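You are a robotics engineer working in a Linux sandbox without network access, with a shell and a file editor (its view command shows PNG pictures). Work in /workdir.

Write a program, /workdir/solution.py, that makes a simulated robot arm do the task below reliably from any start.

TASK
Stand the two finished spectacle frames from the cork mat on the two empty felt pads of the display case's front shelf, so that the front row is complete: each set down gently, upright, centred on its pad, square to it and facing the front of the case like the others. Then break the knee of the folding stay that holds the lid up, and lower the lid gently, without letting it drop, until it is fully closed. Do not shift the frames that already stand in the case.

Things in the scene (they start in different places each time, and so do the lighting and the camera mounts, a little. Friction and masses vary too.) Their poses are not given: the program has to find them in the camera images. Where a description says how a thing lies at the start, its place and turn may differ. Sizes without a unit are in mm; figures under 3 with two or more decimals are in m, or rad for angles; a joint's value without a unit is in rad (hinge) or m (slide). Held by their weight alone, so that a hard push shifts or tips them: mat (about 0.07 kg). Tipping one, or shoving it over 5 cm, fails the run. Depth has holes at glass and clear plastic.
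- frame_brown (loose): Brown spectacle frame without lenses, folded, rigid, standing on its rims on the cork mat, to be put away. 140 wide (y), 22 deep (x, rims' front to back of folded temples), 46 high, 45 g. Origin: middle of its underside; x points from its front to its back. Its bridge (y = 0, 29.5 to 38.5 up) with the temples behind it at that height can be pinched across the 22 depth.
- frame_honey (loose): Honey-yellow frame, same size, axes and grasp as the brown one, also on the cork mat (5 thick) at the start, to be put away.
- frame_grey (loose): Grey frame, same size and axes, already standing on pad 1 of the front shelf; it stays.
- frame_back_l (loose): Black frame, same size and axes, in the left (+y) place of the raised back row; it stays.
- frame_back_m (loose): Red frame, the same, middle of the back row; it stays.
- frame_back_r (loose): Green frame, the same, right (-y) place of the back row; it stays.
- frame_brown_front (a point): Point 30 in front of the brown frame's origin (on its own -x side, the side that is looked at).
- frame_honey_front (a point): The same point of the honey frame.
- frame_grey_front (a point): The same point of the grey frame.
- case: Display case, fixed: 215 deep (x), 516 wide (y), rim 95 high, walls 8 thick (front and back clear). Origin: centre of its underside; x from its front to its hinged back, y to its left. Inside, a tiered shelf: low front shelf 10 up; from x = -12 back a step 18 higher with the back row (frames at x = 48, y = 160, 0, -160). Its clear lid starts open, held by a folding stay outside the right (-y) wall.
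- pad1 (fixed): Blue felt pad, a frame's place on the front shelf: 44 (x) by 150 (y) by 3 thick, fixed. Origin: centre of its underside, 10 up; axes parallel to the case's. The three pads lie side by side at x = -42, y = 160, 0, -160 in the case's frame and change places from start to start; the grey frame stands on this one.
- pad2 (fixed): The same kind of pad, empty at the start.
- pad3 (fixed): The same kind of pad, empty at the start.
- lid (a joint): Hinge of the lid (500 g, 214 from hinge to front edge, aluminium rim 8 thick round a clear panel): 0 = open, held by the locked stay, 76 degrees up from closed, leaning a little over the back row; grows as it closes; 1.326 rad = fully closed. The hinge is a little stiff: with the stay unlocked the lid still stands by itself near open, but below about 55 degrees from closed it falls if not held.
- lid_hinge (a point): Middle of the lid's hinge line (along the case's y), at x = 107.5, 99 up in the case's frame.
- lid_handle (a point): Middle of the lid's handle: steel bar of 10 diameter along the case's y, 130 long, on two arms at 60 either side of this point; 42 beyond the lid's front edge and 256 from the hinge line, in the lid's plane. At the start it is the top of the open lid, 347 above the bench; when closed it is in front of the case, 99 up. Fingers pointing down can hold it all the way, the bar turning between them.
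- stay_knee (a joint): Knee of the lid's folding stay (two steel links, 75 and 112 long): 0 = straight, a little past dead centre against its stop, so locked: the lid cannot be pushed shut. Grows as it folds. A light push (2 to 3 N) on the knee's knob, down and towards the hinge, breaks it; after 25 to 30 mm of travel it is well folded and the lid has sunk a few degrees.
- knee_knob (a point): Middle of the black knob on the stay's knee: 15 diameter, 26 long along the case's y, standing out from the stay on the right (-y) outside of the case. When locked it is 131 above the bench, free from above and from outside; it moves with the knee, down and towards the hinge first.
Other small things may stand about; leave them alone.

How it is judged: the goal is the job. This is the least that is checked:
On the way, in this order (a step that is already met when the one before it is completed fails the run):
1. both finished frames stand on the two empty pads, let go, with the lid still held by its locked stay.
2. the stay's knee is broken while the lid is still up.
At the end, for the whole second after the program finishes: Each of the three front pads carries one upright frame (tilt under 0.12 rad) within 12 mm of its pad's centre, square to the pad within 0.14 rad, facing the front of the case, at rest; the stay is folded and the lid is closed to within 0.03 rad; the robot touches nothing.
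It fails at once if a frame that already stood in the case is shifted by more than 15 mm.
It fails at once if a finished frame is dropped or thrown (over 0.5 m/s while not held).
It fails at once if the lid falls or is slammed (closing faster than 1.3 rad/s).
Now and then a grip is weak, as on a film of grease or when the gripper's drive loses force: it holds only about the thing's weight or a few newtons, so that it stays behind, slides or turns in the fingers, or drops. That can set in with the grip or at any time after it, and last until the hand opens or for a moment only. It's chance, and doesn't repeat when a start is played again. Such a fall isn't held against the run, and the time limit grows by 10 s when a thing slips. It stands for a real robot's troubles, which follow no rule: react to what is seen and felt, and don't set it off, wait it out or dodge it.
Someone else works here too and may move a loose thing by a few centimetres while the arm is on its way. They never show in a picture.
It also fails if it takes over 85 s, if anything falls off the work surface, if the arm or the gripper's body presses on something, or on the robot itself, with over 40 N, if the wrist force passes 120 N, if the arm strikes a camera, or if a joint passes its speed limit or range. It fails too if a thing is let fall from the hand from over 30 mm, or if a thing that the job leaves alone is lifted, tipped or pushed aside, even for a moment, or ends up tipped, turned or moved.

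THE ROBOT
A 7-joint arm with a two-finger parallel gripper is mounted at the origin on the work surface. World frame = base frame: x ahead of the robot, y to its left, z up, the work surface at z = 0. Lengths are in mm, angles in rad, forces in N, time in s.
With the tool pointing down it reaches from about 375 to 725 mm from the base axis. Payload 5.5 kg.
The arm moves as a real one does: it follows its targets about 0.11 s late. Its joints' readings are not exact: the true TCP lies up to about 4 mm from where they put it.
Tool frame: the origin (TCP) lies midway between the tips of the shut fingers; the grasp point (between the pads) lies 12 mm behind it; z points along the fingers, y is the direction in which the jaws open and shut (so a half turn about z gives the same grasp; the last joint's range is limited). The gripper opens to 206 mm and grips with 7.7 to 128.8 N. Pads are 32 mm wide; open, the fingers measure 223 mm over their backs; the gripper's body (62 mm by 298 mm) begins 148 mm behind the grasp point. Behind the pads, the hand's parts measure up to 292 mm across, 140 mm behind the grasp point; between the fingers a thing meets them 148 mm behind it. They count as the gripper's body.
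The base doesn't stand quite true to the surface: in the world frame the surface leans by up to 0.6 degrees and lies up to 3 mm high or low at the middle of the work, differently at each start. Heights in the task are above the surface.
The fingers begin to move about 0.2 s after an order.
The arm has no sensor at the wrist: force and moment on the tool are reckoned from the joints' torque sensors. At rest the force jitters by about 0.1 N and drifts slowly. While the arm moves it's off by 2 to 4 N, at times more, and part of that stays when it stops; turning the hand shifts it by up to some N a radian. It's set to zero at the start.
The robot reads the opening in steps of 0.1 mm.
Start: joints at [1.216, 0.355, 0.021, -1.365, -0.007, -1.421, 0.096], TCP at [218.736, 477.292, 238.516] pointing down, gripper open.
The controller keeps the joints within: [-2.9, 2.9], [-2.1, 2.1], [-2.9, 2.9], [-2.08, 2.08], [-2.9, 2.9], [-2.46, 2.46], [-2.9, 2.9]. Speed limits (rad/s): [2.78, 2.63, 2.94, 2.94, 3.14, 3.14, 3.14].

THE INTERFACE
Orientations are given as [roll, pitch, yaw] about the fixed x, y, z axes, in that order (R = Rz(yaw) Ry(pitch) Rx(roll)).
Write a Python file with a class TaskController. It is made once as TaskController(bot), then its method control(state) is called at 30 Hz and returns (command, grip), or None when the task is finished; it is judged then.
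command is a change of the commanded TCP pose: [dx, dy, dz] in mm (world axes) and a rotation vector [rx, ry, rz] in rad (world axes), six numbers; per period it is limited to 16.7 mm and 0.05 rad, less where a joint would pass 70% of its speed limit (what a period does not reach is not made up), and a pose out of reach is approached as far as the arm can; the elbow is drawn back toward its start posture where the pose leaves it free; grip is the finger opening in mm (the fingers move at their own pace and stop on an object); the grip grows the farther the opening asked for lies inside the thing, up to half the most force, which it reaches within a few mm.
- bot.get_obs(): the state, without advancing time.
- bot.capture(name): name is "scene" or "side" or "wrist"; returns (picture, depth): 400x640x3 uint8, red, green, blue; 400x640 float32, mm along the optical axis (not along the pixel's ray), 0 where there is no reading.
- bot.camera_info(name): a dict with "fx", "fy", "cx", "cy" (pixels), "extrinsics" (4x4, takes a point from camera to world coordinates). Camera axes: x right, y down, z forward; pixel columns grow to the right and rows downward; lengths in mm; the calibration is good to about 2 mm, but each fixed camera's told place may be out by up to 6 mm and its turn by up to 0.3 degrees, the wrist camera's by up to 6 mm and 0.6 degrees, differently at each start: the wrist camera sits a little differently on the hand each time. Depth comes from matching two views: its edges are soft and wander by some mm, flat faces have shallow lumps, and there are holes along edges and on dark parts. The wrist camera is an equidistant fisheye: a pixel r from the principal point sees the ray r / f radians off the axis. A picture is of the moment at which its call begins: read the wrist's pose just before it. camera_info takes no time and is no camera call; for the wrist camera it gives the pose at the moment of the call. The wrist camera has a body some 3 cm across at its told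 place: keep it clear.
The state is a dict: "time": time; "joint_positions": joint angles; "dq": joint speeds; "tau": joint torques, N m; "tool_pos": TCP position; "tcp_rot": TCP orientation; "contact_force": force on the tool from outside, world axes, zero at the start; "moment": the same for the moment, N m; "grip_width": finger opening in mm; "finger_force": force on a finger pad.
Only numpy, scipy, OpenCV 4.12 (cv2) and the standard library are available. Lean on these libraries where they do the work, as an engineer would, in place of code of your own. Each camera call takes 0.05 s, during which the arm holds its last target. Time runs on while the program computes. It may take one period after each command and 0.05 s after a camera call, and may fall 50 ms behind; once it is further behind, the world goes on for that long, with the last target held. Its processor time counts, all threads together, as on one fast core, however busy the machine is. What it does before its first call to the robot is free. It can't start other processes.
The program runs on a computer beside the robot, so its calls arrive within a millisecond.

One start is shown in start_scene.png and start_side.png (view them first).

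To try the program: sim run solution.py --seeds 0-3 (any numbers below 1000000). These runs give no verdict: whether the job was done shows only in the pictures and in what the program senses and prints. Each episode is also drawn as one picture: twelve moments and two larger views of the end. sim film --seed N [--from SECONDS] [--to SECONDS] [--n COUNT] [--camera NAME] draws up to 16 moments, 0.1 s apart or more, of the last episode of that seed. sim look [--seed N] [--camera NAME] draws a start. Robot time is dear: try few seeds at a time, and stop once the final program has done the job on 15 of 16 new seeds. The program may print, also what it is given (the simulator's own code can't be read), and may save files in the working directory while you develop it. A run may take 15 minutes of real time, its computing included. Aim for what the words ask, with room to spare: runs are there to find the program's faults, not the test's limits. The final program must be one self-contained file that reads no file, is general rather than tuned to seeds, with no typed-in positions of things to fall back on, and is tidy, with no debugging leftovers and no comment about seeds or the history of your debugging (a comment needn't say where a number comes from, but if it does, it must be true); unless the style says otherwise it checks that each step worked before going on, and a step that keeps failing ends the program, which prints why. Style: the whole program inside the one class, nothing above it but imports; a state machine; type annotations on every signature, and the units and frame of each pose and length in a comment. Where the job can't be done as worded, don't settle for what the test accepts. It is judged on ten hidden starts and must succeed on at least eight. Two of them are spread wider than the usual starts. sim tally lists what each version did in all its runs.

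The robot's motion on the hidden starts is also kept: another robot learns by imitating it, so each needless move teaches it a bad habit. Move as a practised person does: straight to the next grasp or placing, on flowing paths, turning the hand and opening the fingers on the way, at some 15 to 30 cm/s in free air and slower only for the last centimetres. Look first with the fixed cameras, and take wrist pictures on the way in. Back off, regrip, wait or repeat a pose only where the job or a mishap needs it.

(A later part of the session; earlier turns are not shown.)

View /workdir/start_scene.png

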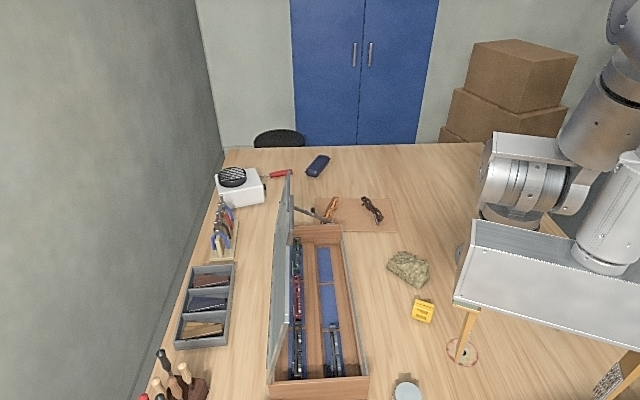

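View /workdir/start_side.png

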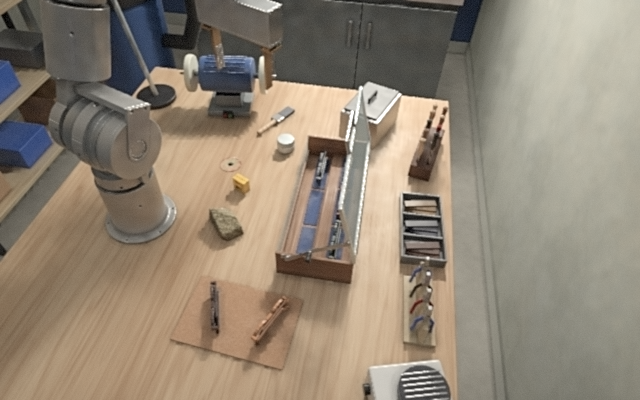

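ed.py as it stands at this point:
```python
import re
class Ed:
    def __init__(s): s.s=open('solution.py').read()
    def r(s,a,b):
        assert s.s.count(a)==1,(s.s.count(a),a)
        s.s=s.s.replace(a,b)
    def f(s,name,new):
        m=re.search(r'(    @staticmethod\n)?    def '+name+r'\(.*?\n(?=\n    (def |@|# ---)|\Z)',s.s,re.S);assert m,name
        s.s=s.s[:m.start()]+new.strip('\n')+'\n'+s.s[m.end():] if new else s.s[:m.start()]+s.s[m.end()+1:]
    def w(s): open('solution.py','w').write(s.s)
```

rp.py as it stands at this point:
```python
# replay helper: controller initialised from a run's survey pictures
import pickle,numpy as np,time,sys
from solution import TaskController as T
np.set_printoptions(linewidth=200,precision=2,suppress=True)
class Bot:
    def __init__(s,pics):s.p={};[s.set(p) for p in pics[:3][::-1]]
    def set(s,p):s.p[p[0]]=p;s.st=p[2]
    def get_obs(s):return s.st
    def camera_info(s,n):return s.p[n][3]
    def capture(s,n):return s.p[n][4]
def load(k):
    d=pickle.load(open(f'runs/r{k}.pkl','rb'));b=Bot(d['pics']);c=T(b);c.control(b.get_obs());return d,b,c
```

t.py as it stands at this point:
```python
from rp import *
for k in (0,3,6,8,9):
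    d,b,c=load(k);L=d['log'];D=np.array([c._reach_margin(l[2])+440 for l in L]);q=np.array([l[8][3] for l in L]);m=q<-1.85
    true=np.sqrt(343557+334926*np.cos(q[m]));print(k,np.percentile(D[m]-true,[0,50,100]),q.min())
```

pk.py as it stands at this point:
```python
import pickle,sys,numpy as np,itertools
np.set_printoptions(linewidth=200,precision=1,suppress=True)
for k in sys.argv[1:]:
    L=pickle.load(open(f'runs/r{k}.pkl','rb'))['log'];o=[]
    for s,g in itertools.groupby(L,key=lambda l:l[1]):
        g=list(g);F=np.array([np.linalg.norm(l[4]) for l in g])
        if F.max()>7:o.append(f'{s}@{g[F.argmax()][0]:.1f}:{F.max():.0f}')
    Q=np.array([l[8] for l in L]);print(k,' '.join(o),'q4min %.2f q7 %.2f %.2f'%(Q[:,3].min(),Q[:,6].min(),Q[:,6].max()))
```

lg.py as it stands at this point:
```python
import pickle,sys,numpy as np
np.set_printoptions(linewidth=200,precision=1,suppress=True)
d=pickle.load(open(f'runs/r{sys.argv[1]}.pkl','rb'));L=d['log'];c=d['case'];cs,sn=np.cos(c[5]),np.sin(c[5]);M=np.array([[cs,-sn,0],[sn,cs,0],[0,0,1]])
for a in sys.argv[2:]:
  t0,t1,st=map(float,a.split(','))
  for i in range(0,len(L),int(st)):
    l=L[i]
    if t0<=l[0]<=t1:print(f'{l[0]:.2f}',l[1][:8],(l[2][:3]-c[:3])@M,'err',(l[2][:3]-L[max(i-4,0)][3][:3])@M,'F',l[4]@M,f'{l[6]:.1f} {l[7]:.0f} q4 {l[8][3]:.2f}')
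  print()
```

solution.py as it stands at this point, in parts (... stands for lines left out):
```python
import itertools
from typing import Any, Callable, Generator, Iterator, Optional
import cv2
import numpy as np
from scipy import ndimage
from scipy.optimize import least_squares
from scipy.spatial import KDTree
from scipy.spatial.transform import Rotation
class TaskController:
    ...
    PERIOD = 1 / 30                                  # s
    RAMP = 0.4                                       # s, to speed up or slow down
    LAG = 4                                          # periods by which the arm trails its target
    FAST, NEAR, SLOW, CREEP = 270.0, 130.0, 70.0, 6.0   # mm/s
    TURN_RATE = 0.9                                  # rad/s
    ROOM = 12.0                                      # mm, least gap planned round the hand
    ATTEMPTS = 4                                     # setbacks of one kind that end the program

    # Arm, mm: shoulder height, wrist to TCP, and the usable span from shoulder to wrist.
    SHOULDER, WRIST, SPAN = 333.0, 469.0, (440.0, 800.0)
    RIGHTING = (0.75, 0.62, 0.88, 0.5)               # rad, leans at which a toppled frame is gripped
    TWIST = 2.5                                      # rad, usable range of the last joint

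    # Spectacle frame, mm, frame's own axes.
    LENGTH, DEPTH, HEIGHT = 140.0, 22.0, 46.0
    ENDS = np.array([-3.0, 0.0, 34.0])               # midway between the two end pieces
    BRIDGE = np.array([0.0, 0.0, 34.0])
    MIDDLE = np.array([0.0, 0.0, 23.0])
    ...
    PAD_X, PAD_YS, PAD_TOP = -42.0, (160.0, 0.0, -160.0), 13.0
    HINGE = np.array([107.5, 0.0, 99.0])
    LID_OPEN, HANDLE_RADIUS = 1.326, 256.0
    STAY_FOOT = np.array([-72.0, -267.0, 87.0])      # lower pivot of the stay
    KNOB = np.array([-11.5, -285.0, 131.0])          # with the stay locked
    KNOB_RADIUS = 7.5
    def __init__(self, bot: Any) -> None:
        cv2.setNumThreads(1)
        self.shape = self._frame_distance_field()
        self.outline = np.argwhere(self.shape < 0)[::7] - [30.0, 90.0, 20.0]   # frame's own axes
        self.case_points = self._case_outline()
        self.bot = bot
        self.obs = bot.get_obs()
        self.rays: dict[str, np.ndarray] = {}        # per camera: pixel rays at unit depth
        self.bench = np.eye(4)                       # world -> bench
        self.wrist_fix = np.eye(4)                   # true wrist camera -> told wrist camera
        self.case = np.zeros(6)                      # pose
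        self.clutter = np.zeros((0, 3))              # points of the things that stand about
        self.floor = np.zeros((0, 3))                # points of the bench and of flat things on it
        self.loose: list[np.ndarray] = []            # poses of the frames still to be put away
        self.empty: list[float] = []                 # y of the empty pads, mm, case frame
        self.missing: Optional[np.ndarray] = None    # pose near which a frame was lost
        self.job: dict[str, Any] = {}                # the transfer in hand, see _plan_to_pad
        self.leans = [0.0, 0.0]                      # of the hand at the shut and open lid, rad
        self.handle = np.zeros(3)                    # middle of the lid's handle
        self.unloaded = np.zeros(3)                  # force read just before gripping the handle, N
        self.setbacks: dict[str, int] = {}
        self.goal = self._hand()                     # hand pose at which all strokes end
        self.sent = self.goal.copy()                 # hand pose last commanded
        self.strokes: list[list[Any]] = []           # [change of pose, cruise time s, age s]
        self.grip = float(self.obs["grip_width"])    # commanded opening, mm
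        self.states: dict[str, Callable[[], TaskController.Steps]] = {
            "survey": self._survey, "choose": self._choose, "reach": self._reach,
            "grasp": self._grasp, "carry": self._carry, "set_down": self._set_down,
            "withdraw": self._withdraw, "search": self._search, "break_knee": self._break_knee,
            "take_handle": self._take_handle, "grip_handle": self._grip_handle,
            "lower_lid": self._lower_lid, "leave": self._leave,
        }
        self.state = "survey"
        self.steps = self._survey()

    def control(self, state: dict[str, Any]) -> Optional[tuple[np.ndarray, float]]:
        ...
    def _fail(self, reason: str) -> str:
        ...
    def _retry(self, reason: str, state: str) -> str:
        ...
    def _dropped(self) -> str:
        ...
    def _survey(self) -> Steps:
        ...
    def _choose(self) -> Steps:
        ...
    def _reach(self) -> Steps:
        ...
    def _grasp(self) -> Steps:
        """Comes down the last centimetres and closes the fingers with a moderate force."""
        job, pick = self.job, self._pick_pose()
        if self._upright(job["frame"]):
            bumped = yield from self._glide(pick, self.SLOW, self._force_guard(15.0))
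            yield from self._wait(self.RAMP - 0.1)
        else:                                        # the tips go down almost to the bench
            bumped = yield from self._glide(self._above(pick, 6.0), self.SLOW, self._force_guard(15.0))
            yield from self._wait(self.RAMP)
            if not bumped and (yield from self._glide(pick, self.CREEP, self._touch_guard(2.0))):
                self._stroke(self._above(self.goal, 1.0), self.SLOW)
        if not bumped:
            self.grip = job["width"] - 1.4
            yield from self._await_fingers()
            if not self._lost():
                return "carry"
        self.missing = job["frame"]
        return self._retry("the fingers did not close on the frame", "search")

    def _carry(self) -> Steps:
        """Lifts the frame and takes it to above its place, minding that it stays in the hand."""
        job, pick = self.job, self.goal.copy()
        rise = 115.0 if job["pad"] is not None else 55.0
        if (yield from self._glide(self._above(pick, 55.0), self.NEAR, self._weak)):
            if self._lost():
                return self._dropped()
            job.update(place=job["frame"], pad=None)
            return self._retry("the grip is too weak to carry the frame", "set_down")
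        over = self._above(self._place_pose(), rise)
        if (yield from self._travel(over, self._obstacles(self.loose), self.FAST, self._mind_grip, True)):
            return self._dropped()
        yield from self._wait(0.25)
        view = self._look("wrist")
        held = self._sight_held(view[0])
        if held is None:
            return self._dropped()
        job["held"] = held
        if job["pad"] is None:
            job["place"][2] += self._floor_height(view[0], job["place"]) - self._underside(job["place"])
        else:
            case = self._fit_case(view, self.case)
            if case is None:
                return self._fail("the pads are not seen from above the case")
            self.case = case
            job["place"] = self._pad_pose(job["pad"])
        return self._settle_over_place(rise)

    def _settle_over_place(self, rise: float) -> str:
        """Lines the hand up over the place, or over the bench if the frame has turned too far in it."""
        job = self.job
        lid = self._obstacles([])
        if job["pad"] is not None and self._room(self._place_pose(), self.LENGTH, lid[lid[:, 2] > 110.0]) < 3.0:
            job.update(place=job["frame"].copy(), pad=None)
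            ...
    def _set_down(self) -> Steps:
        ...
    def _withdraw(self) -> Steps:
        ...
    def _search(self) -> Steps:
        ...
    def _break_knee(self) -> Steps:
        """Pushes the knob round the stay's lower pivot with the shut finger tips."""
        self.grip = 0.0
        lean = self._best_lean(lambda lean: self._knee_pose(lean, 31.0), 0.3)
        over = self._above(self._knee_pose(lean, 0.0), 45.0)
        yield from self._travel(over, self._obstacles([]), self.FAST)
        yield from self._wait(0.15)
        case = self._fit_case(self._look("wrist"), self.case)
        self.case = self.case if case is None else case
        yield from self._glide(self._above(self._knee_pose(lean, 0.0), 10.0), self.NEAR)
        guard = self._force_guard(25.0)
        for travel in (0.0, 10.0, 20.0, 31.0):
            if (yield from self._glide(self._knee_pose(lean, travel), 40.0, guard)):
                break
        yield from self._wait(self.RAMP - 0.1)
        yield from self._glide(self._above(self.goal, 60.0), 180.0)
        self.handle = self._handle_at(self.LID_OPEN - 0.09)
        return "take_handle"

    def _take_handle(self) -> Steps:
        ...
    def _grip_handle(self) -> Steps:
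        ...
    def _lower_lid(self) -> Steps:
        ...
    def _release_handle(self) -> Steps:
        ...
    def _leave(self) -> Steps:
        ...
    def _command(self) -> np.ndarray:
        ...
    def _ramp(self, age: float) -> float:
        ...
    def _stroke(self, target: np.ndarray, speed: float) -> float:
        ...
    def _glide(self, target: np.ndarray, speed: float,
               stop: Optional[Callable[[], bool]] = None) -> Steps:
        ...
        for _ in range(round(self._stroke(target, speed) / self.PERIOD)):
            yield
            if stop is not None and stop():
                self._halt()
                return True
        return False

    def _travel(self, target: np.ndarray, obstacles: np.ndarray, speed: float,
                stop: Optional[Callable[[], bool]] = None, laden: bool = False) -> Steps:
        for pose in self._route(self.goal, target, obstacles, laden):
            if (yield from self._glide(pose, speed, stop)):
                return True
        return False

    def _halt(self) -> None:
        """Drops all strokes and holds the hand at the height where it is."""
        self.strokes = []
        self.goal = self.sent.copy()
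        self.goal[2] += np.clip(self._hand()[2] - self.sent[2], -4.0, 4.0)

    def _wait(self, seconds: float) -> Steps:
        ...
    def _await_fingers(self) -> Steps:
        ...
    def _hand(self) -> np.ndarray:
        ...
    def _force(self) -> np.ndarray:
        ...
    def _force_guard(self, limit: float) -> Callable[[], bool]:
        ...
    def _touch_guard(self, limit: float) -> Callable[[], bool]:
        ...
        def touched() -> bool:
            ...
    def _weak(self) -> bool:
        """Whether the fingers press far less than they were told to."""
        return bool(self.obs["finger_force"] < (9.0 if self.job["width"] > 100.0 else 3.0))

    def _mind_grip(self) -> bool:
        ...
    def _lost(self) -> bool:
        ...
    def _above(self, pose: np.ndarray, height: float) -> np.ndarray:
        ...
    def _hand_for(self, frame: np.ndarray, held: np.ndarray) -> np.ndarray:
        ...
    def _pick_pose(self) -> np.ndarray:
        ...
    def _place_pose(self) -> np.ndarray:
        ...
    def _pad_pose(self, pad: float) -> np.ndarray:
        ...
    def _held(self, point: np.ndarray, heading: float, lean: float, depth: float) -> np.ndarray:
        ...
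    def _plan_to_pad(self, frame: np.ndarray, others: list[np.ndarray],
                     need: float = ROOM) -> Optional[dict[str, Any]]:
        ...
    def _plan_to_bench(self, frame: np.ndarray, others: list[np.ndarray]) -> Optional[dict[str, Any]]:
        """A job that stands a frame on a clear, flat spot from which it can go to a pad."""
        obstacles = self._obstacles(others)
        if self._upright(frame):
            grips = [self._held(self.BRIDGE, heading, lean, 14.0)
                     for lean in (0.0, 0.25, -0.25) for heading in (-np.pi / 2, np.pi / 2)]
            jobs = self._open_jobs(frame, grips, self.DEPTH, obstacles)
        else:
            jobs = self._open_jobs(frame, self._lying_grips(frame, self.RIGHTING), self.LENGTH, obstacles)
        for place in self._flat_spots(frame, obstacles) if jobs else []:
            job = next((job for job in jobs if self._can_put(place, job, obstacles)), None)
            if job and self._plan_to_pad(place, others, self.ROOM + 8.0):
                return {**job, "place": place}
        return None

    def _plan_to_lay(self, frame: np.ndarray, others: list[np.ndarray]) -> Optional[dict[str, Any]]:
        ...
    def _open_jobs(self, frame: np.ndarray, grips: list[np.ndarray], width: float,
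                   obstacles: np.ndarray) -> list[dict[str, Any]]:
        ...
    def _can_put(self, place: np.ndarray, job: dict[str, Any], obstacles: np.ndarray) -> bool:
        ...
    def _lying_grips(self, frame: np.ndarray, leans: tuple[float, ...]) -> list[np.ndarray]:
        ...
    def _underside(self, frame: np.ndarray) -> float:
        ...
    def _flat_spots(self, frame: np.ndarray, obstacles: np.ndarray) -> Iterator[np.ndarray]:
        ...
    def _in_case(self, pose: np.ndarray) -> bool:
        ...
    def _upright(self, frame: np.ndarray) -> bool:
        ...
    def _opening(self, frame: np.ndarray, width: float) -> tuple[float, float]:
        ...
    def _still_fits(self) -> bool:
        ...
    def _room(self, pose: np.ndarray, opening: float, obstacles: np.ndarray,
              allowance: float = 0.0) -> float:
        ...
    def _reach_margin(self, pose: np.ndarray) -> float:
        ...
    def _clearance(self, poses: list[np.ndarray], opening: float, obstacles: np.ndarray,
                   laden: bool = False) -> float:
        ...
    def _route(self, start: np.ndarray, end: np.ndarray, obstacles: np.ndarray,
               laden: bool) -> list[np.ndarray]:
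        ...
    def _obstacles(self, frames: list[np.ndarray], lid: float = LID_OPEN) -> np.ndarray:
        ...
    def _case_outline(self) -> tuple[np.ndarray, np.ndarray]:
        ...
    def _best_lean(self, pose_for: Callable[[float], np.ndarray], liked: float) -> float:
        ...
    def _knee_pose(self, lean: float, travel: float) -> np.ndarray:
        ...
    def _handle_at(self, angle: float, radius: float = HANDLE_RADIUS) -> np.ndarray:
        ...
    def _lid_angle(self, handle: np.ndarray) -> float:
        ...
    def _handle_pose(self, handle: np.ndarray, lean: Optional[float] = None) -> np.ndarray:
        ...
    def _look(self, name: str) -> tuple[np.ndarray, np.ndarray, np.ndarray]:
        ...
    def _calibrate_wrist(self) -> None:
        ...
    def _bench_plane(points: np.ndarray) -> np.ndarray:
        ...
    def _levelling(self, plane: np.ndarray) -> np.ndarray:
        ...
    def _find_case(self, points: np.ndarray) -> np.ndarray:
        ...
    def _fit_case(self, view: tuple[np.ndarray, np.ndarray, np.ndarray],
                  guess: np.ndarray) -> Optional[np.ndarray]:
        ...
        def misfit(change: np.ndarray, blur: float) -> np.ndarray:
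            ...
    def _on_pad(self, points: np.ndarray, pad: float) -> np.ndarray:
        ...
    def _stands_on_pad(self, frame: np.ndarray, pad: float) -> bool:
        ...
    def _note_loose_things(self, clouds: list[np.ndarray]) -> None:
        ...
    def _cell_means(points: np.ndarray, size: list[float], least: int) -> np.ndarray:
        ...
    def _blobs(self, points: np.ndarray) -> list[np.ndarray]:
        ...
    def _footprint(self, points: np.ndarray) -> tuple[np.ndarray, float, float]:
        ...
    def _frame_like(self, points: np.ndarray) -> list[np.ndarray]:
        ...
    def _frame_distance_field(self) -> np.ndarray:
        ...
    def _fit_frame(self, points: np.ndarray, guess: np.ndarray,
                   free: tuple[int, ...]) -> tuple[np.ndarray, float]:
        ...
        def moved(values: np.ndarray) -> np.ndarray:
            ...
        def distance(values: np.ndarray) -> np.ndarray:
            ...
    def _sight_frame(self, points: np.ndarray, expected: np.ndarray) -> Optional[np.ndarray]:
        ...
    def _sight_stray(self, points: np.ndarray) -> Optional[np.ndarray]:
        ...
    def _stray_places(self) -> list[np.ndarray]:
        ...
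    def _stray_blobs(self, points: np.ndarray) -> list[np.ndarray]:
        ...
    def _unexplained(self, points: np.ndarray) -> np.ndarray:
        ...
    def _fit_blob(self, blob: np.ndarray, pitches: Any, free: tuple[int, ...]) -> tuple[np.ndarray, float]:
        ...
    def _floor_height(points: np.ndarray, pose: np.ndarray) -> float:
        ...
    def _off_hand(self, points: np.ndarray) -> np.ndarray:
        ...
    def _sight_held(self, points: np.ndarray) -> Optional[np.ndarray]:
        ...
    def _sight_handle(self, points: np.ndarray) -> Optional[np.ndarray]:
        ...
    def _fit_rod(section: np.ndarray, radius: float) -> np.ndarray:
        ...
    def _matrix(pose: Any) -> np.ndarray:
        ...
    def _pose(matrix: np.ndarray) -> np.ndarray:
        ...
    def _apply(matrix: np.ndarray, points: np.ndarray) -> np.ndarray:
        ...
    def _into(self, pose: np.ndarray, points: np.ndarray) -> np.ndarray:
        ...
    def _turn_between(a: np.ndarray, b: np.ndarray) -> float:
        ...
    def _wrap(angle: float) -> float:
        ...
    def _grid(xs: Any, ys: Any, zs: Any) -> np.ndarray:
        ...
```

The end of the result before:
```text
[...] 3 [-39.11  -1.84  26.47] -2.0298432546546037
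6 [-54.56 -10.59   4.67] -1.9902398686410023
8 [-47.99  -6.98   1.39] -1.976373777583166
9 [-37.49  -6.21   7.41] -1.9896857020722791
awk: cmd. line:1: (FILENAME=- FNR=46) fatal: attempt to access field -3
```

```bash
cd /workdir; python3 - <<'E'
from ed import Ed
e=Ed()
e.f('_settle_over_place','')
e.f('_carry','''
    def _lift(self) -> Steps:
        """Lifts the frame clear, or puts it straight back if the grip turns out weak."""
        if not (yield from self._glide(self._above(self.goal, 55.0), self.NEAR, self._weak)):
            return "carry"
        if self._lost():
            return self._dropped()
        self.job.update(place=self.job["frame"], pad=None)
        return self._retry("the grip is too weak to carry the frame", "set_down")

    def _carry(self) -> Steps:
        """Takes the frame to above its place and sees there how it sits in the hand."""
        job, obstacles = self.job, self._obstacles(self.loose)
        rise = 115.0 if job["pad"] is not None else 55.0
        if (yield from self._travel(self._above(self._place_pose(), rise), obstacles, self._mind_grip, True)):
            return self._dropped()
        yield from self._wait(0.25)
        view = self._look("wrist")
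        held = self._sight_held(view[0])
        if held is None:
            return self._dropped()
        job["held"] = held
        if job["pad"] is None:
            job["place"][2] += self._floor_height(view[0], job["place"]) - self._underside(job["place"])
        else:
            case = self._fit_case(view, self.case)
            if case is None:
                return self._retry("the pads are not seen from above the case", "carry")
            self.case = case
            job["place"] = self._pad_pose(job["pad"])
            if self._room(self._place_pose(), self.LENGTH, obstacles[obstacles[:, 2] > 110.0]) < 0.1:
                spots = (spot for spot in self._flat_spots(job["frame"], obstacles)
                         if self._can_put(spot, job, obstacles))
                job.update(place=next(spots, job["frame"]), pad=None)
                return self._retry("the frame has turned in the fingers", "carry")
        self._stroke(self._above(self._place_pose(), rise), self.NEAR)
        return "set_down"
''')
e.r("""            if not self._lost():
                return "carry\"""","""            if not self._lost():
                return "lift\"""")
e.r('''"grasp": self._grasp, "carry"''','''"grasp": self._grasp, "lift": self._lift, "carry"''')
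e.f('_travel','''
    def _travel(self, target: np.ndarray, obstacles: np.ndarray,
                stop: Optional[Callable[[], bool]] = None, laden: bool = False) -> Steps:
        """Glides through free air to a hand pose. Returns True if `stop` cut it short."""
        for pose in self._route(self.goal, target, obstacles, laden):
            if (yield from self._glide(pose, self.FAST, stop)):
                return True
        return False
''')
import re
e.s=re.sub(r"(self\._travel\(.*), self\.FAST\)",r"\1)",e.s)
e.r("""(9.0 if self.job["width"] > 100.0 else 3.0)""","9.0")
e.r("self._open_jobs(frame, grips, self.DEPTH, obstacles)","self._open_jobs(frame, grips, self.PINCH, obstacles)")
e.r("""    ENDS = np""","""    PINCH = 21.4                                     # opening at which the pads meet the bridge
    ENDS = np""")
e.w()
E
cat > t.py <<'E'
from rp import *
for k in (0,2,3,4,5,6,7,8,9):
    d,b,c=load(k);L=d['log']
    for a,l in zip(L,L[1:]):
        if a[1]!=l[1] and l[1] in('carry','withdraw','leave','take_handle'):
            q=l[8];D=c._reach_margin(l[2])+440
            if q[3]<-1.85:print(k,l[1],l[2][:2].round(),round(D),round(np.sqrt(343557+334926*np.cos(q[3]))),q.round(2))
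E
python3 t.py
```

```text
0 withdraw [510. 148.] 482 484 [ 0.59  0.5  -0.17 -1.9  -0.03 -0.59  0.53]
0 withdraw [500. -10.] 448 446 [ 0.2   0.42 -0.11 -2.02  0.   -0.53  0.16]
0 take_handle [ 530. -131.] 474 485 [-0.05  0.3  -0.18 -1.9   0.17 -0.65 -0.27]
0 leave [405. 152.] 483 482 [ 0.56  0.36 -0.11 -1.91  0.04 -0.88  2.07]
3 withdraw [453. 197.] 452 444 [ 0.65  0.41 -0.08 -2.02 -0.11 -0.57  0.72]
3 take_handle [474. -88.] 473 492 [ 0.1   0.29 -0.26 -1.88  0.14 -0.82 -0.16]
3 leave [349. 205.] 465 468 [ 0.71  0.3  -0.11 -1.95  0.06 -0.9   2.2 ]
4 carry [ 386. -287.] 452 497 [-0.27  0.53 -0.38 -1.86  0.31 -0.69 -0.37]
4 withdraw [487. 122.] 477 489 [ 0.47  0.47 -0.12 -1.89  0.02 -0.69  0.37]
4 withdraw [488. -34.] 456 466 [ 0.09  0.42 -0.07 -1.96  0.03 -0.65  0.02]
4 leave [383. 127.] 472 486 [ 0.49  0.32 -0.09 -1.9   0.05 -0.97  1.94]
5 withdraw [516. -52.] 464 472 [ 0.05  0.44 -0.07 -1.94  0.06 -0.59 -0.03]
5 leave [415. 113.] 478 487 [ 0.45  0.34 -0.1  -1.9   0.05 -0.91  1.92]
6 withdraw [478. -39.] 448 455 [ 0.09  0.4  -0.07 -1.99  0.02 -0.63  0.03]
6 take_handle [ 513. -161.] 471 494 [-0.16  0.29 -0.15 -1.87  0.19 -0.72 -0.41]
6 leave [379. 125.] 469 480 [ 0.49  0.3  -0.1  -1.92  0.05 -0.97  1.96]
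7 withdraw [540.  17.] 487 491 [ 0.18  0.48 -0.05 -1.88 -0.01 -0.63  0.15]
8 withdraw [484. -47.] 454 460 [ 0.06  0.41 -0.08 -1.98  0.05 -0.63  0.03]
8 take_handle [ 513. -172.] 472 492 [-0.18  0.29 -0.16 -1.88  0.2  -0.7  -0.38]
8 leave [395. 120.] 473 479 [ 0.48  0.3  -0.1  -1.92  0.05 -0.94  2.  ]
9 withdraw [496. 204.] 488 487 [ 0.6   0.48 -0.06 -1.89 -0.1  -0.63  0.6 ]
9 withdraw [501.  47.] 452 455 [ 0.28  0.42 -0.07 -1.99 -0.02 -0.58  0.18]
9 leave [397.  46.] 469 479 [ 0.32  0.31 -0.11 -1.92  0.04 -0.95  1.73]
```

```bash
cd /workdir; sed -i 's/(440.0, 800.0)/(436.0, 800.0)/' solution.py; cat > t.py <<'E'
from rp import *
d,b,c=load(4);print(c.case,c.loose,c.job['frame'])
base=c.case.copy();f=c.job['frame'].copy();cl=c.clutter.copy()
c.clutter=cl[cl[:,1]<-250]
for x in (440,455,470,490,640):
  for y,yaw in ((60,0),(160,.12),(240,-.15)):
    c.case=np.array([x,y,0,0,0,yaw]);o=[]
    for pad in c.PAD_YS:
        c.empty=[pad];j=c._plan_to_pad(np.array([450,-420,5,0,0,.2]),[]);o.append(j and round(j['held'][4],2))
    print(x,y,o,[round(c._best_lean(lambda l:c._handle_pose(c._handle_at(a),l),.2),2) for a in(0,1.3)],round(c._best_lean(lambda l:c._knee_pose(l,31),.3),2),round(c._clearance([c._knee_pose(c._best_lean(lambda l:c._knee_pose(l,31),.3),31)],0,(lambda o:o[o[:,2]>200])(c._obstacles([],1.2)))))
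c.case=base;c.clutter=cl;c.empty=[0.,-160.]
def lie(x,y,z,p,yaw):return c._pose(c._matrix([x,y,z+11,0,p,yaw])@c._matrix([0,0,-23,0,0,0]))
tests=[f+[0,0,0,0,0,np.pi],f+[0,0,0,0,0,2],f+[0,0,0,0,0,-2]]+[lie(x,y,z,p,yaw) for x,y,z in((400,-290,5),(450,-200,0),(520,-330,5),(485,0,13)) for p in(1.56,-1.56) for yaw in((0,.6) if y else (0,))]
for fr in tests:
    print(fr.round(1),end=': ')
    for step in range(4):
        t=time.process_time()
        for n in('pad','bench','lay'):
            j=getattr(c,'_plan_to_'+n)(fr,[])
            if j:break
        if not j:print('NONE',round(time.process_time()-t,2),end='');break
        c.job=j;print(n,c._pick_pose()[[2,4,5]].round(1),c._place_pose()[[0,1,4,5]].round(1),round(time.process_time()-t,2),end=' | ');fr=j['place']
        if n=='pad':break
    print()
E
OPENBLAS_NUM_THREADS=1 python3 t.py
```

```text
[532.15 128.01  -0.01   0.     0.     0.01] [array([ 534.22, -347.25,    5.  ,    0.  ,    0.  ,    0.19])] [ 388.13 -293.02    5.      0.      0.     -0.44]
440 60 [np.float64(0.08), None, None] [-0.28, 0.2] 0.22 36
440 160 [np.float64(0.16), np.float64(0.02), np.float64(0.02)] [-0.22, 0.2] 0.2 32
440 240 [np.float64(0.16), np.float64(0.12), None] [-0.06, 0.2] 0.02 0
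455 60 [np.float64(0.12), np.float64(0.02), np.float64(0.02)] [-0.24, 0.2] 0.26 40
455 160 [np.float64(0.16), np.float64(0.05), np.float64(0.05)] [-0.18, 0.2] 0.24 40
455 240 [np.float64(0.16), np.float64(0.16), None] [-0.02, 0.2] 0.04 2
470 60 [np.float64(0.12), np.float64(0.05), np.float64(0.05)] [-0.2, 0.2] 0.28 40
470 160 [np.float64(0.16), np.float64(0.08), np.float64(0.05)] [-0.14, 0.2] 0.26 40
470 240 [np.float64(0.16), np.float64(0.16), None] [0.02, 0.2] 0.08 10
490 60 [np.float64(0.16), np.float64(0.08), np.float64(0.08)] [-0.16, 0.2] 0.3 40
490 160 [np.float64(0.16), np.float64(0.12), np.float64(0.08)] [-0.1, 0.2] 0.3 40
490 240 [np.float64(0.16), np.float64(0.16), np.float64(0.05)] [0.06, 0.2] 0.12 17
640 60 [np.float64(0.16), np.float64(0.16), np.float64(0.16)] [0.18, 0.2] 0.3 40
640 160 [np.float64(0.16), np.float64(0.16), np.float64(0.16)] [0.2, 0.2] 0.3 40
640 240 [np.float64(0.16), np.float64(0.16), np.float64(0.16)] [0.2, 0.24] 0.3 40
[ 388.1 -293.     5.     0.     0.     2.7]: bench [25.   0.   1.1] [ 388.1 -293.     0.    -1. ] 0.01 | pad [20.  -0.2  0.5] [490.2 127.5  -0.2   0. ] 0.0 | 
[ 388.1 -293.     5.     0.     0.     1.6]: pad [20.2 -0.2  1.6] [490.2 127.5  -0.2   0. ] 0.0 | 
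[ 388.1 -293.     5.     0.     0.    -2.4]: pad [20.2 -0.2 -2.4] [490.2 127.5  -0.2   0. ] 0.0 | 
[ 377.  -290.    15.8    0.     1.6    0. ]: lay [ 8.3  0.  -0. ] [ 382.4 -280.4    0.     1.1] 0.02 | bench [15.7  0.5  1.1] [ 395.8 -310.    -1.1    0.5] 0.01 | pad [20.  -0.2  0.5] [490.2 127.5  -0.2   0. ] 0.0 | 
[ 381.  -303.    15.8   -0.     1.6    0.6]: bench [16.   0.5  0.6] [ 381.1 -303.    -1.1    0.5] 0.01 | pad [20.  -0.2  0.5] [490.2 127.5  -0.2   0. ] 0.0 | 
[ 423.  -290.    15.8    0.    -1.6    0. ]: lay [8.3 0.  0. ] [ 353.5 -295.6    0.     0.5] 0.02 | bench [18.9 -0.7  0.5] [ 381.2 -281.     0.8   -2.1] 0.05 | pad [19.8 -0.2 -2.1] [490.2 127.5  -0.2   0. ] 0.0 | 
[ 419.  -277.    15.8    0.    -1.6    0.6]: bench [20.6 -0.9  0.6] [ 419.  -341.6    0.7   -1.6] 0.09 | pad [20.  -0.2 -1.6] [490.2 127.5  -0.2   0. ] 0.0 | 
[ 427.  -200.    10.8    0.     1.6    0. ]: NONE 0.01
[ 431.  -213.    10.8   -0.     1.6    0.6]: NONE 0.01
[ 473.  -200.    10.8    0.    -1.6    0. ]: NONE 0.01
[ 469.  -187.    10.8    0.    -1.6    0.6]: lay [ 3.3 -0.   0.6] [ 369.5 -312.6   -0.     0.5] 0.05 | bench [19.  -0.7  0.5] [ 397.2 -298.     0.8   -2.1] 0.07 | pad [19.9 -0.2 -2.1] [490.2 127.5  -0.2   0. ] 0.0 | 
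[ 497.  -330.    15.8    0.     1.6    0. ]: lay [8.3 0.  0. ] [ 472.4 -350.4    0.     1.1] 0.03 | bench [15.6  0.5  1.1] [ 455.8 -350.    -1.1    0.5] 0.01 | pad [19.7 -0.2  0.5] [490.2 127.5  -0.2   0. ] 0.0 | 
[ 501.  -343.    15.8   -0.     1.6    0.6]: lay [8.3 0.  0.6] [ 450.5 -337.4    0.     0.5] 0.03 | bench [17.2  0.6  0.5] [ 449.9 -325.5   -0.9    0.5] 0.02 | pad [19.6 -0.2  0.5] [490.2 127.5  -0.2   0. ] 0.0 | 
[ 543.  -330.    15.8    0.    -1.6    0. ]: bench [15.9 -0.5 -0. ] [ 483.1 -359.9    1.1   -2.1] 0.1 | pad [19.9 -0.2 -2.1] [490.2 127.5  -0.2   0. ] 0.0 | 
[ 539.  -317.    15.8    0.    -1.6    0.6]: bench [19.2 -0.7  0.6] [ 507.4 -289.8    0.8   -2.1] 0.09 | pad [20.6 -0.2 -2.1] [490.2 127.5  -0.2   0. ] 0.0 | 
[462.    0.   23.8   0.    1.6   0. ]: lay [16.3  0.   0. ] [ 642.1 -221.     0.    -1.6] 0.04 | bench [10.4  0.5 -1.6] [ 461.8 -337.    -1.1    0.5] 0.05 | pad [19.6 -0.2  0.5] [490.2 127.5  -0.2   0. ] 0.0 | 
[508.    0.   23.8   0.   -1.6   0. ]: NONE 0.05
```

```bash
cd /workdir; python3 - <<'E'
from ed import Ed
e=Ed()
e.f('_best_lean','''
    def _best_lean(self, pose_for: Callable[[float], np.ndarray], liked: float, spare: float = 20.0) -> float:
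        """The lean nearest to `liked`, rad, that leaves the arm `spare` mm of reach."""
        leans = sorted(np.arange(-0.4, 0.6, 0.02), key=lambda lean: abs(lean - liked))
        return float(max(leans, key=lambda lean: min(self._reach_margin(pose_for(lean)), spare)))
''')
e.r("self._knee_pose(lean, 31.0), 0.3)","self._knee_pose(lean, 31.0), 0.3, 4.0)")
e.r("""        tips = knob + self.KNOB_RADIUS * np.array([-np.sin(lean), 0.0, np.cos(lean)])
""","""        tips = knob + Rotation.from_euler("y", -lean).apply([-3.0, 0.0, self.KNOB_RADIUS])
""")
e.r("(self._plan_to_pad, self._plan_to_bench, self._plan_to_lay)","""(self._plan_to_pad, self._plan_to_bench, self._plan_to_lay,
                     functools.partial(self._plan_to_pad, need=self.ROOM / 2))""")
e.r("import itertools","import functools\nimport itertools")
e.r("0.3, 0.02, 0.36)","0.3, 0.02, 0.36, 0.0)")
e.w()
E
cat > devdrop.py <<'E'


_C = TaskController
class TaskController(_C):
    n = 0
    def control(s, st):
        r = super().control(st)
        if r is not None and (s.state == 'carry' or s.n): 
            s.n += 1
            if DROP <= s.n < DROP + 5: return r[0], 150.0
        return r
E
(cat solution.py devtail.py devdrop.py; echo "DROP=4") > dev.py; sim run dev.py --seeds 9,10 > out.txt; cat out.txt >> all.txt; grep -v _fit_case out.txt | cut -c1-180
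```

```text
seed 9: ran (58.63 s, 1.52 s of it while the program computed)
  peaks (forces smoothed over 0.04 s; joint_speed as a share of its limit): {'wrist_N': 33.91, 'joint_speed': 0.49}
  printed:
        0.10 _route [array([-279.,   17.,  236.]), array([-197., -461.,  120.])]
    0.00 reach w=205.5 ff=0.0
        3.47 _sight_frame (array([ 405.82, -300.54,    2.67,    0.  ,    0.  ,    0.57]), array([-180.7 , -449.21,    2.66]))
        3.47 _sight_frame (array([ 538.54, -277.84,    3.52,    0.  ,    0.  ,   -0.23]), array([ -47.08, -432.61,    3.5 ]))
        3.95 _sight_frame (array([ 404.94, -300.86,    3.  ,    0.  ,    0.  ,    0.56]), array([-181.59, -449.49,    2.99]))
    3.95 grasp w=170.0 ff=0.0
    5.47 lift w=139.5 ff=30.3
        5.90 _route [array([-138., -272.,  143.]), array([-60.,  -0., 143.])]
    5.90 carry w=139.4 ff=34.2
    Trying again: the frame slipped out of the fingers
    6.27 search w=146.2 ff=0.0
        7.47 _sight_stray (array([ 450.2 , -281.68,   43.62,   -3.14,    0.42,   -2.63]), array([-135.5 , -432.41,   43.61]))
        7.47 _route [array([ -62., -428.,  119.])]
    7.47 reach w=148.5 ff=0.0
        8.60 _sight_frame (array([ 538.32, -279.26,    2.5 ,    0.  ,    0.  ,   -0.24]), array([ -47.36, -434.02,    2.49]))
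        8.60 _sight_stray (array([ 538.14, -279.14,    2.55,    0.  ,    0.  ,   -0.23]), array([ -47.54, -433.89,    2.54]))
        8.60 _sight_frame None
        9.19 _sight_frame (array([ 537.32, -279.44,    2.29,    0.  ,    0.  ,   -0.22]), array([ -48.37, -434.15,    2.27]))
    9.19 grasp w=170.0 ff=0.0
    10.74 lift w=139.4 ff=32.6
        11.18 _route [array([-107., -367.,  143.]), array([-60.,  -0., 143.])]
    11.18 carry w=139.4 ff=33.6
        13.21 _sight_held (array([ -1.56,   0.16, -13.03,  -0.  ,   0.16,  -0.01]), array([ -2.46,   0.  , -15.04,   0.  ,   0.16,   0.  ]))
    13.21 set_down w=139.4 ff=33.6
    15.19 withdraw w=139.4 ff=33.4
        16.43 _sight_frame (array([526.33, 147.79,   8.84,   0.  ,   0.  ,   0.03]), array([-42.61,  -0.31,  13.81]))
        16.43 _route [array([-100., -271.,  132.]), array([-122., -417.,  112.])]
    16.43 reach w=148.5 ff=0.0
        18.63 _sight_stray (array([ 451.07, -280.81,   44.75,   -3.14,    0.34,   -2.63]), array([-134.72, -425.6 ,   49.73]))
        18.63 _sight_frame (array([ 451.07, -280.81,   44.75,   -3.14,    0.34,   -2.63]), array([-134.72, -425.6 ,   49.73]))
        19.21 _sight_stray (array([ 447.54, -282.14,   42.96,    3.14,    0.46,   -2.63]), array([-138.3 , -426.79,   47.94]))
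        19.21 _sight_frame (array([ 447.54, -282.14,   42.96,    3.14,    0.46,   -2.63]), array([-138.3 , -426.79,   47.94]))
        19.51 _sight_stray (array([ 451.28, -281.59,   45.01,    3.14,    0.35,   -2.63]), array([-134.54, -426.39,   49.99]))
        19.51 _sight_frame (array([ 451.28, -281.59,   45.01,    3.14,    0.35,   -2.63]), array([-134.54, -426.39,   49.99]))
        19.78 _sight_stray (array([ 448.35, -281.37,   43.94,    3.13,    0.41,   -2.63]), array([-137.46, -426.05,   48.92]))
        19.78 _sight_frame (array([ 448.35, -281.37,   43.94,    3.13,    0.41,   -2.63]), array([-137.46, -426.05,   48.92]))
    19.78 grasp w=170.0 ff=0.0
    22.41 lift w=139.6 ff=40.5
        22.84 _route [array([-105., -454.,   71.])]
    22.84 carry w=139.6 ff=42.9
        24.57 _sight_held (array([-15.84,   0.34,  38.03,  -3.14,   0.37,  -3.14]), array([-16.57,  -0.02,  37.08,  -3.14,   0.42,  -3.14]))
    24.57 set_down w=139.6 ff=42.9
    25.66 withdraw w=139.6 ff=43.0
        26.79 _route [array([ -92., -433.,  123.])]
    26.79 reach w=164.0 ff=0.0
        28.82 _sight_stray (array([ 465.28, -330.04,   12.71,    1.14,    1.55,    2.22]), array([-122.46, -475.35,   17.69]))
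        28.82 _sight_frame (array([ 465.28, -330.04,   12.71,    1.14,    1.55,    2.22]), array([-122.46, -475.35,   17.69]))
        29.43 _sight_stray (array([ 464.96, -330.77,   12.24,    0.52,    1.54,    1.61]), array([-122.81, -476.07,   17.22]))
        29.43 _sight_frame (array([ 464.96, -330.77,   12.24,    0.52,    1.54,    1.61]), array([-122.81, -476.07,   17.22]))
    29.43 grasp w=170.0 ff=0.0
    32.13 lift w=139.6 ff=38.4
        32.57 _route [array([-159., -453.,   86.])]
    32.57 carry w=139.5 ff=41.8
        34.67 _sight_held (array([-24.65,   0.39, -12.93,   0.01,   1.07,   0.  ]), array([-23.42,   0.  , -13.06,   0.  ,   1.06,  -0.  ]))
    34.67 set_down w=139.5 ff=41.8
    36.42 withdraw w=139.5 ff=41.9
        37.55 _route [array([-161., -454.,  127.])]
    37.55 reach w=164.0 ff=0.0
        38.68 _sight_frame (array([ 439.01, -299.77,    3.58,    0.  ,    0.  ,    0.56]), array([-147.52, -444.07,    8.56]))
        39.17 _sight_frame (array([ 438.39, -300.06,    2.93,    0.  ,    0.  ,    0.56]), array([-148.15, -444.34,    7.91]))
    39.17 grasp w=170.0 ff=0.0
    40.68 lift w=139.5 ff=33.4
        41.12 _route [array([-144., -260.,  143.]), array([ -60., -159.,  143.])]
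    41.12 carry w=139.4 ff=37.4
        42.62 _sight_held (array([ -3.45,   0.18, -14.69,   0.  ,   0.17,  -0.  ]), array([ -2.46,   0.  , -15.04,   0.  ,   0.16,   0.  ]))
    42.62 set_down w=139.4 ff=37.4
    44.60 withdraw w=139.4 ff=37.4
        45.83 _sight_frame (array([533.9 ,  -8.7 ,   9.47,   0.  ,   0.  ,   0.04]), array([ -42.55, -158.5 ,   13.7 ]))
        45.83 _route [array([ -31., -272.,  182.]), array([ -28., -285.,  182.])]
    45.83 break_knee w=148.5 ff=0.0
        48.47 _route [array([ -49., -100.,  387.]), array([ 12.,   0., 387.])]
    48.47 take_handle w=0.4 ff=0.0
        50.47 _sight_handle (array([ 16.99,  -0.  , 338.  ]), 1.209)
    51.28 grip_handle w=50.0 ff=0.0
    51.88 lower_lid w=9.7 ff=12.9
    55.75 leave w=8.9 ff=18.1
        57.28 _sight_handle (array([-152.9 ,    0.  ,   98.34]), -0.003)
    Done: the front row is complete and the lid is shut.
    57.28 done w=36.0 ff=0.0
    saved 11
seed 10: ran (40.5 s, 0.25 s of it while the program computed)
  peaks (forces smoothed over 0.04 s; joint_speed as a share of its limit): {'wrist_N': 32.2, 'joint_speed': 0.46}
  printed:
        0.10 _route [array([-213.,  -57.,  228.]), array([ -63., -574.,  120.])]
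    0.00 reach w=205.5 ff=0.0
        3.79 _sight_frame (array([ 431.36, -402.63,   -2.64,    0.  ,    0.  ,   -0.1 ]), array([ -46.9 , -579.26,   -2.94]))
        3.79 _sight_frame (array([ 571.53, -428.56,   -2.66,    0.  ,    0.  ,    0.37]), array([  94.54, -596.97,   -2.96]))
        4.31 _sight_frame (array([ 430.13, -403.22,   -2.03,    0.  ,    0.  ,   -0.12]), array([ -48.09, -579.91,   -2.33]))
    4.31 grasp w=170.0 ff=0.0
    5.83 lift w=139.4 ff=24.5
        6.26 _route [array([-108., -284.,  188.]), array([-60., 159., 143.])]
    6.26 carry w=139.3 ff=28.8
    Trying again: the frame slipped out of the fingers
    6.62 search w=146.2 ff=0.0
        7.86 _sight_stray (array([ 420.84, -382.18,   -2.48,    0.01,    0.01,   -0.05]), array([ -58.59, -559.45,   -2.78]))
        7.86 _route [array([ -74., -561.,  112.])]
    7.86 reach w=148.5 ff=0.0
        8.28 _sight_frame (array([ 422.58, -382.42,   -2.43,    0.  ,    0.  ,   -0.05]), array([ -56.84, -559.59,   -2.73]))
        8.28 _sight_frame (array([ 571.46, -427.67,   -2.82,    0.  ,    0.  ,    0.36]), array([  94.43, -596.09,   -3.11]))
        8.73 _sight_frame (array([ 421.77, -382.71,   -2.01,    0.  ,    0.  ,   -0.06]), array([ -57.63, -559.93,   -2.3 ]))
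    8.73 grasp w=170.0 ff=0.0
    10.28 lift w=139.4 ff=30.9
        10.72 _route [array([ -64., -272.,  188.]), array([-60., 159., 143.])]
    10.72 carry w=139.3 ff=32.2
        13.75 _sight_held (array([ -5.63,   0.3 , -16.28,   0.  ,   0.22,   0.  ]), array([ -2.46,   0.  , -15.04,   0.  ,   0.16,   0.  ]))
    13.75 set_down w=139.1 ff=64.4
    15.83 withdraw w=139.1 ff=64.4
        17.07 _sight_frame (array([475.26, 328.53,   4.39,   0.  ,   0.  ,  -0.04]), array([-41.5 , 160.  ,  13.76]))
        17.07 _route [array([ -18., -332.,  181.]), array([  83., -597.,  122.])]
    17.07 reach w=148.5 ff=0.0
        20.15 _sight_frame (array([ 570.48, -428.33,   -2.78,    0.  ,    0.  ,    0.36]), array([  98.25, -589.91,    6.59]))
        20.60 _sight_frame (array([ 570.94, -428.27,   -2.21,    0.  ,    0.  ,    0.36]), array([  98.71, -589.82,    7.16]))
    20.60 grasp w=170.0 ff=0.0
    22.15 lift w=139.3 ff=27.3
        22.58 _route [array([ -10., -311.,  243.]), array([ -62., -159.,  143.])]
    22.58 carry w=139.3 ff=29.3
        24.82 _sight_held (array([  0.38,   0.3 , -13.35,   0.01,   0.06,  -0.  ]), array([  1.3 ,   0.  , -15.11,   0.  ,   0.05,   0.  ]))
    24.82 set_down w=139.3 ff=29.3
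    26.80 withdraw w=139.3 ff=29.1
        28.03 _sight_frame (array([455.13,  14.33,   5.44,   0.  ,   0.  ,  -0.07]), array([ -42.91, -158.35,   14.01]))
        28.03 _route [array([ -39., -240.,  182.]), array([ -28., -285.,  182.])]
    28.03 break_knee w=148.5 ff=0.0
        30.70 _route [array([ -48., -100.,  387.]), array([ 12.,  -0., 387.])]
    30.70 take_handle w=0.4 ff=0.0
        32.70 _sight_handle (array([ 20.2 ,   0.  , 337.97]), 1.221)
    33.52 grip_handle w=50.0 ff=0.0
    34.12 lower_lid w=9.5 ff=4.4
    37.62 leave w=8.9 ff=18.1
        39.15 _sight_handle (array([-149.07,    0.  ,   98.47]), -0.002)
    Done: the front row is complete and the lid is shut.
    39.15 done w=36.0 ff=0.0
    saved 10
seed 9 drawn, picture: /workdir/pics/film_21_9.png
seed 10 drawn, picture: /workdir/pics/film_21_10.png
2 run
```

View /workdir/pics/film_21_9.png

```bash
cd /workdir; python3 pk.py 10 11; python3 lg.py 10 10.2,16,5 | awk 'NF>3{print $1,$2,$(NF-3),$(NF-2)}' | tr '\n' ';'; python3 lg.py 10 33.9,35,3 37,38,2; sim tally | tail -5
```

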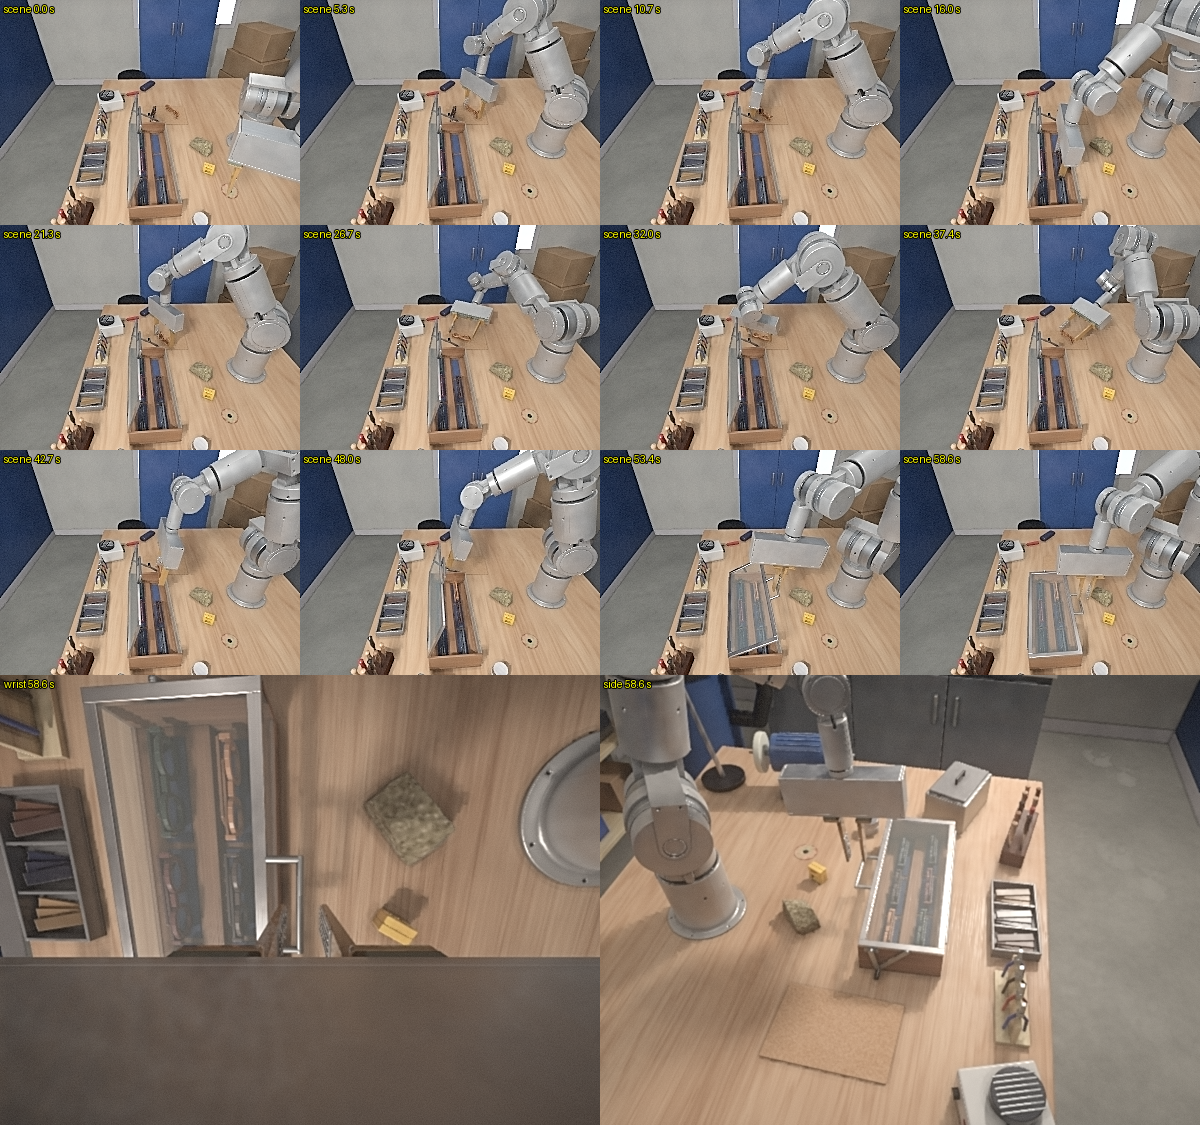

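```text
10 lift@10.4:12 withdraw@15.9:10 grasp@22.1:13 lift@22.2:18 withdraw@26.9:18 lower_lid@36.5:16 leave@37.6:41 q4min -1.96 q7 -0.97 2.21
11 withdraw@15.2:15 withdraw@25.8:8 withdraw@44.7:15 grip_handle@51.9:17 lower_lid@51.9:26 leave@55.8:40 q4min -1.95 q7 -2.48 2.01
10.32 lift 139.3 32;10.48 lift 139.3 32;10.65 lift 139.3 32;10.82 carry 139.3 32;10.98 carry 140.0 4;11.15 carry 139.5 38;11.32 carry 139.1 64;11.48 carry 139.1 64;11.65 carry 139.1 64;11.82 carry 139.1 64;11.98 carry 139.1 64;12.15 carry 139.1 64;12.32 carry 139.1 64;12.48 carry 139.1 64;12.65 carry 139.1 64;12.82 carry 139.1 64;12.98 carry 139.1 64;13.15 carry 139.1 64;13.32 carry 139.1 64;13.48 carry 139.1 64;13.65 carry 139.1 64;13.87 set_down 139.1 64;14.03 set_down 139.1 64;14.20 set_down 139.1 64;14.37 set_down 139.1 64;14.53 set_down 139.1 64;14.70 set_down 139.1 64;14.87 set_down 139.1 64;15.03 set_down 139.1 64;15.20 set_down 139.1 64;15.37 set_down 139.1 64;15.53 set_down 139.1 64;15.70 set_down 139.1 64;15.87 withdraw 139.1 64;33.95 grip_han [ 24.6   0.  319.6] err [-0.1  0.   0. ] F [ 3.3 -0.8  1.6] 11.7 0 q4 -1.40
34.05 grip_han [ 24.7   0.1 319.6] err [0.  0.1 0.1] F [ 3.9 -1.5  1.2] 9.7 1 q4 -1.40
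34.15 lower_li [ 24.7   0.1 319.6] err [-0.   0.1  0.1] F [ 4.6 -1.3 -0.5] 9.5 5 q4 -1.40
34.25 lower_li [ 24.5   0.2 319.6] err [0.1 0.2 0.2] F [ 6.1 -3.6 -3.2] 9.5 5 q4 -1.40
34.35 lower_li [ 22.7   0.4 318.1] err [ 1.3  0.4 -0.2] F [ 5.3 -1.4  2.6] 9.5 0 q4 -1.40
34.45 lower_li [ 16.7   0.9 314.1] err [ 1.   0.9 -2. ] F [ 5.2 -1.7  2.3] 9.4 0 q4 -1.42
34.55 lower_li [  7.    0.7 310.2] err [-0.1  0.7 -2.3] F [ 5.2 -0.6  0. ] 9.4 0 q4 -1.44
34.65 lower_li [ -4.7   0.5 305.8] err [-0.6  0.5 -1.2] F [ 5.  -0.4  0.3] 9.3 1 q4 -1.46
34.75 lower_li [-17.9   0.4 299.4] err [-0.4  0.4 -0.4] F [10.  -0.4 -7.6] 9.3 5 q4 -1.50
34.85 lower_li [-31.9   0.3 290.8] err [-0.9  0.3 -0.5] F [ 5.7 -0.1 -1.8] 9.3 6 q4 -1.53
34.95 lower_li [-45.1   0.3 281.5] err [-1.1  0.3 -0.4] F [ 6.2  0.1 -1.4] 9.3 6 q4 -1.57

37.05 lower_li [-149.4    0.1   85.2] err [-3.   0.1  1.2] F [  0.  -13.1   2. ] 8.9 18 q4 -1.93
37.12 lower_li [-149.4    0.1   84.4] err [-3.   0.1  1.2] F [ -0.5 -12.7   1.9] 8.9 18 q4 -1.93
37.18 lower_li [-149.5    0.1   83.6] err [-3.   0.1  1.2] F [ -1.1 -12.3   1.9] 8.9 18 q4 -1.93
37.25 lower_li [-149.5    0.1   82.7] err [-2.9  0.1  1.2] F [ -1.1 -11.5   2.1] 8.9 18 q4 -1.93
37.32 lower_li [-149.5    0.1   81.9] err [-2.9  0.1  1.2] F [ -1.6 -10.9   1.9] 8.9 18 q4 -1.93
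37.38 lower_li [-149.6    0.1   81. ] err [-2.8  0.1  1.2] F [-2.1 -9.3  1.8] 8.9 18 q4 -1.94
37.45 lower_li [-149.6    0.1   80.1] err [-2.7  0.1  1.2] F [-3.1 -7.7  1.4] 8.9 18 q4 -1.94
37.52 lower_li [-149.6    0.1   79.3] err [-2.7  0.1  1.2] F [-3.7 -5.9  1.3] 8.9 18 q4 -1.94
37.58 lower_li [-149.6    0.    78.4] err [-2.5  0.   1.2] F [-4.6 -4.2  1.1] 8.9 18 q4 -1.94
37.65 leave [-149.6   -0.    77.9] err [-2.3 -0.   1.5] F [-10.6  -2.1  40. ] 8.9 18 q4 -1.94
37.72 leave [-149.6   -0.    77.9] err [-2.2 -0.   2.3] F [-6.4  1.1 31.6] 8.9 18 q4 -1.94
37.78 leave [-149.6   -0.1   77.9] err [-2.2 -0.1 -0.1] F [-2.1  2.8 25.7] 8.9 18 q4 -1.94
37.85 leave [-149.8   -0.2   77.9] err [-2.3 -0.2 -0.2] F [-0.1 -1.4  1. ] 11.8 0 q4 -1.94
37.92 leave [-149.7   -0.4   78. ] err [-2.2 -0.4 -0.1] F [2.1 0.7 2. ] 24.7 0 q4 -1.94
37.98 leave [-149.6   -0.7   78. ] err [-2.2 -0.7 -0.1] F [1.6 0.6 1.2] 33.3 0 q4 -1.94

version 3, dev.py: 1 runs, on seeds 3; peak wrist force 38 N, highest fall 0 mm, largest shift of a thing to be left alone 0 mm
version 4, dev.py: 3 runs, on seeds 0-2; peak wrist force 38 N, highest fall 0 mm, largest shift of a thing to be left alone 0 mm
version 5, dev.py: 6 runs, on seeds 0,4-8; peak wrist force 36 N, highest fall 0 mm, largest shift of a thing to be left alone 0 mm
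version 6, dev.py: 2 runs, on seeds 9-10; peak wrist force 34 N, highest fall 40 mm, largest shift of a thing to be left alone 0 mm
The program as it stands hasn't run.
```

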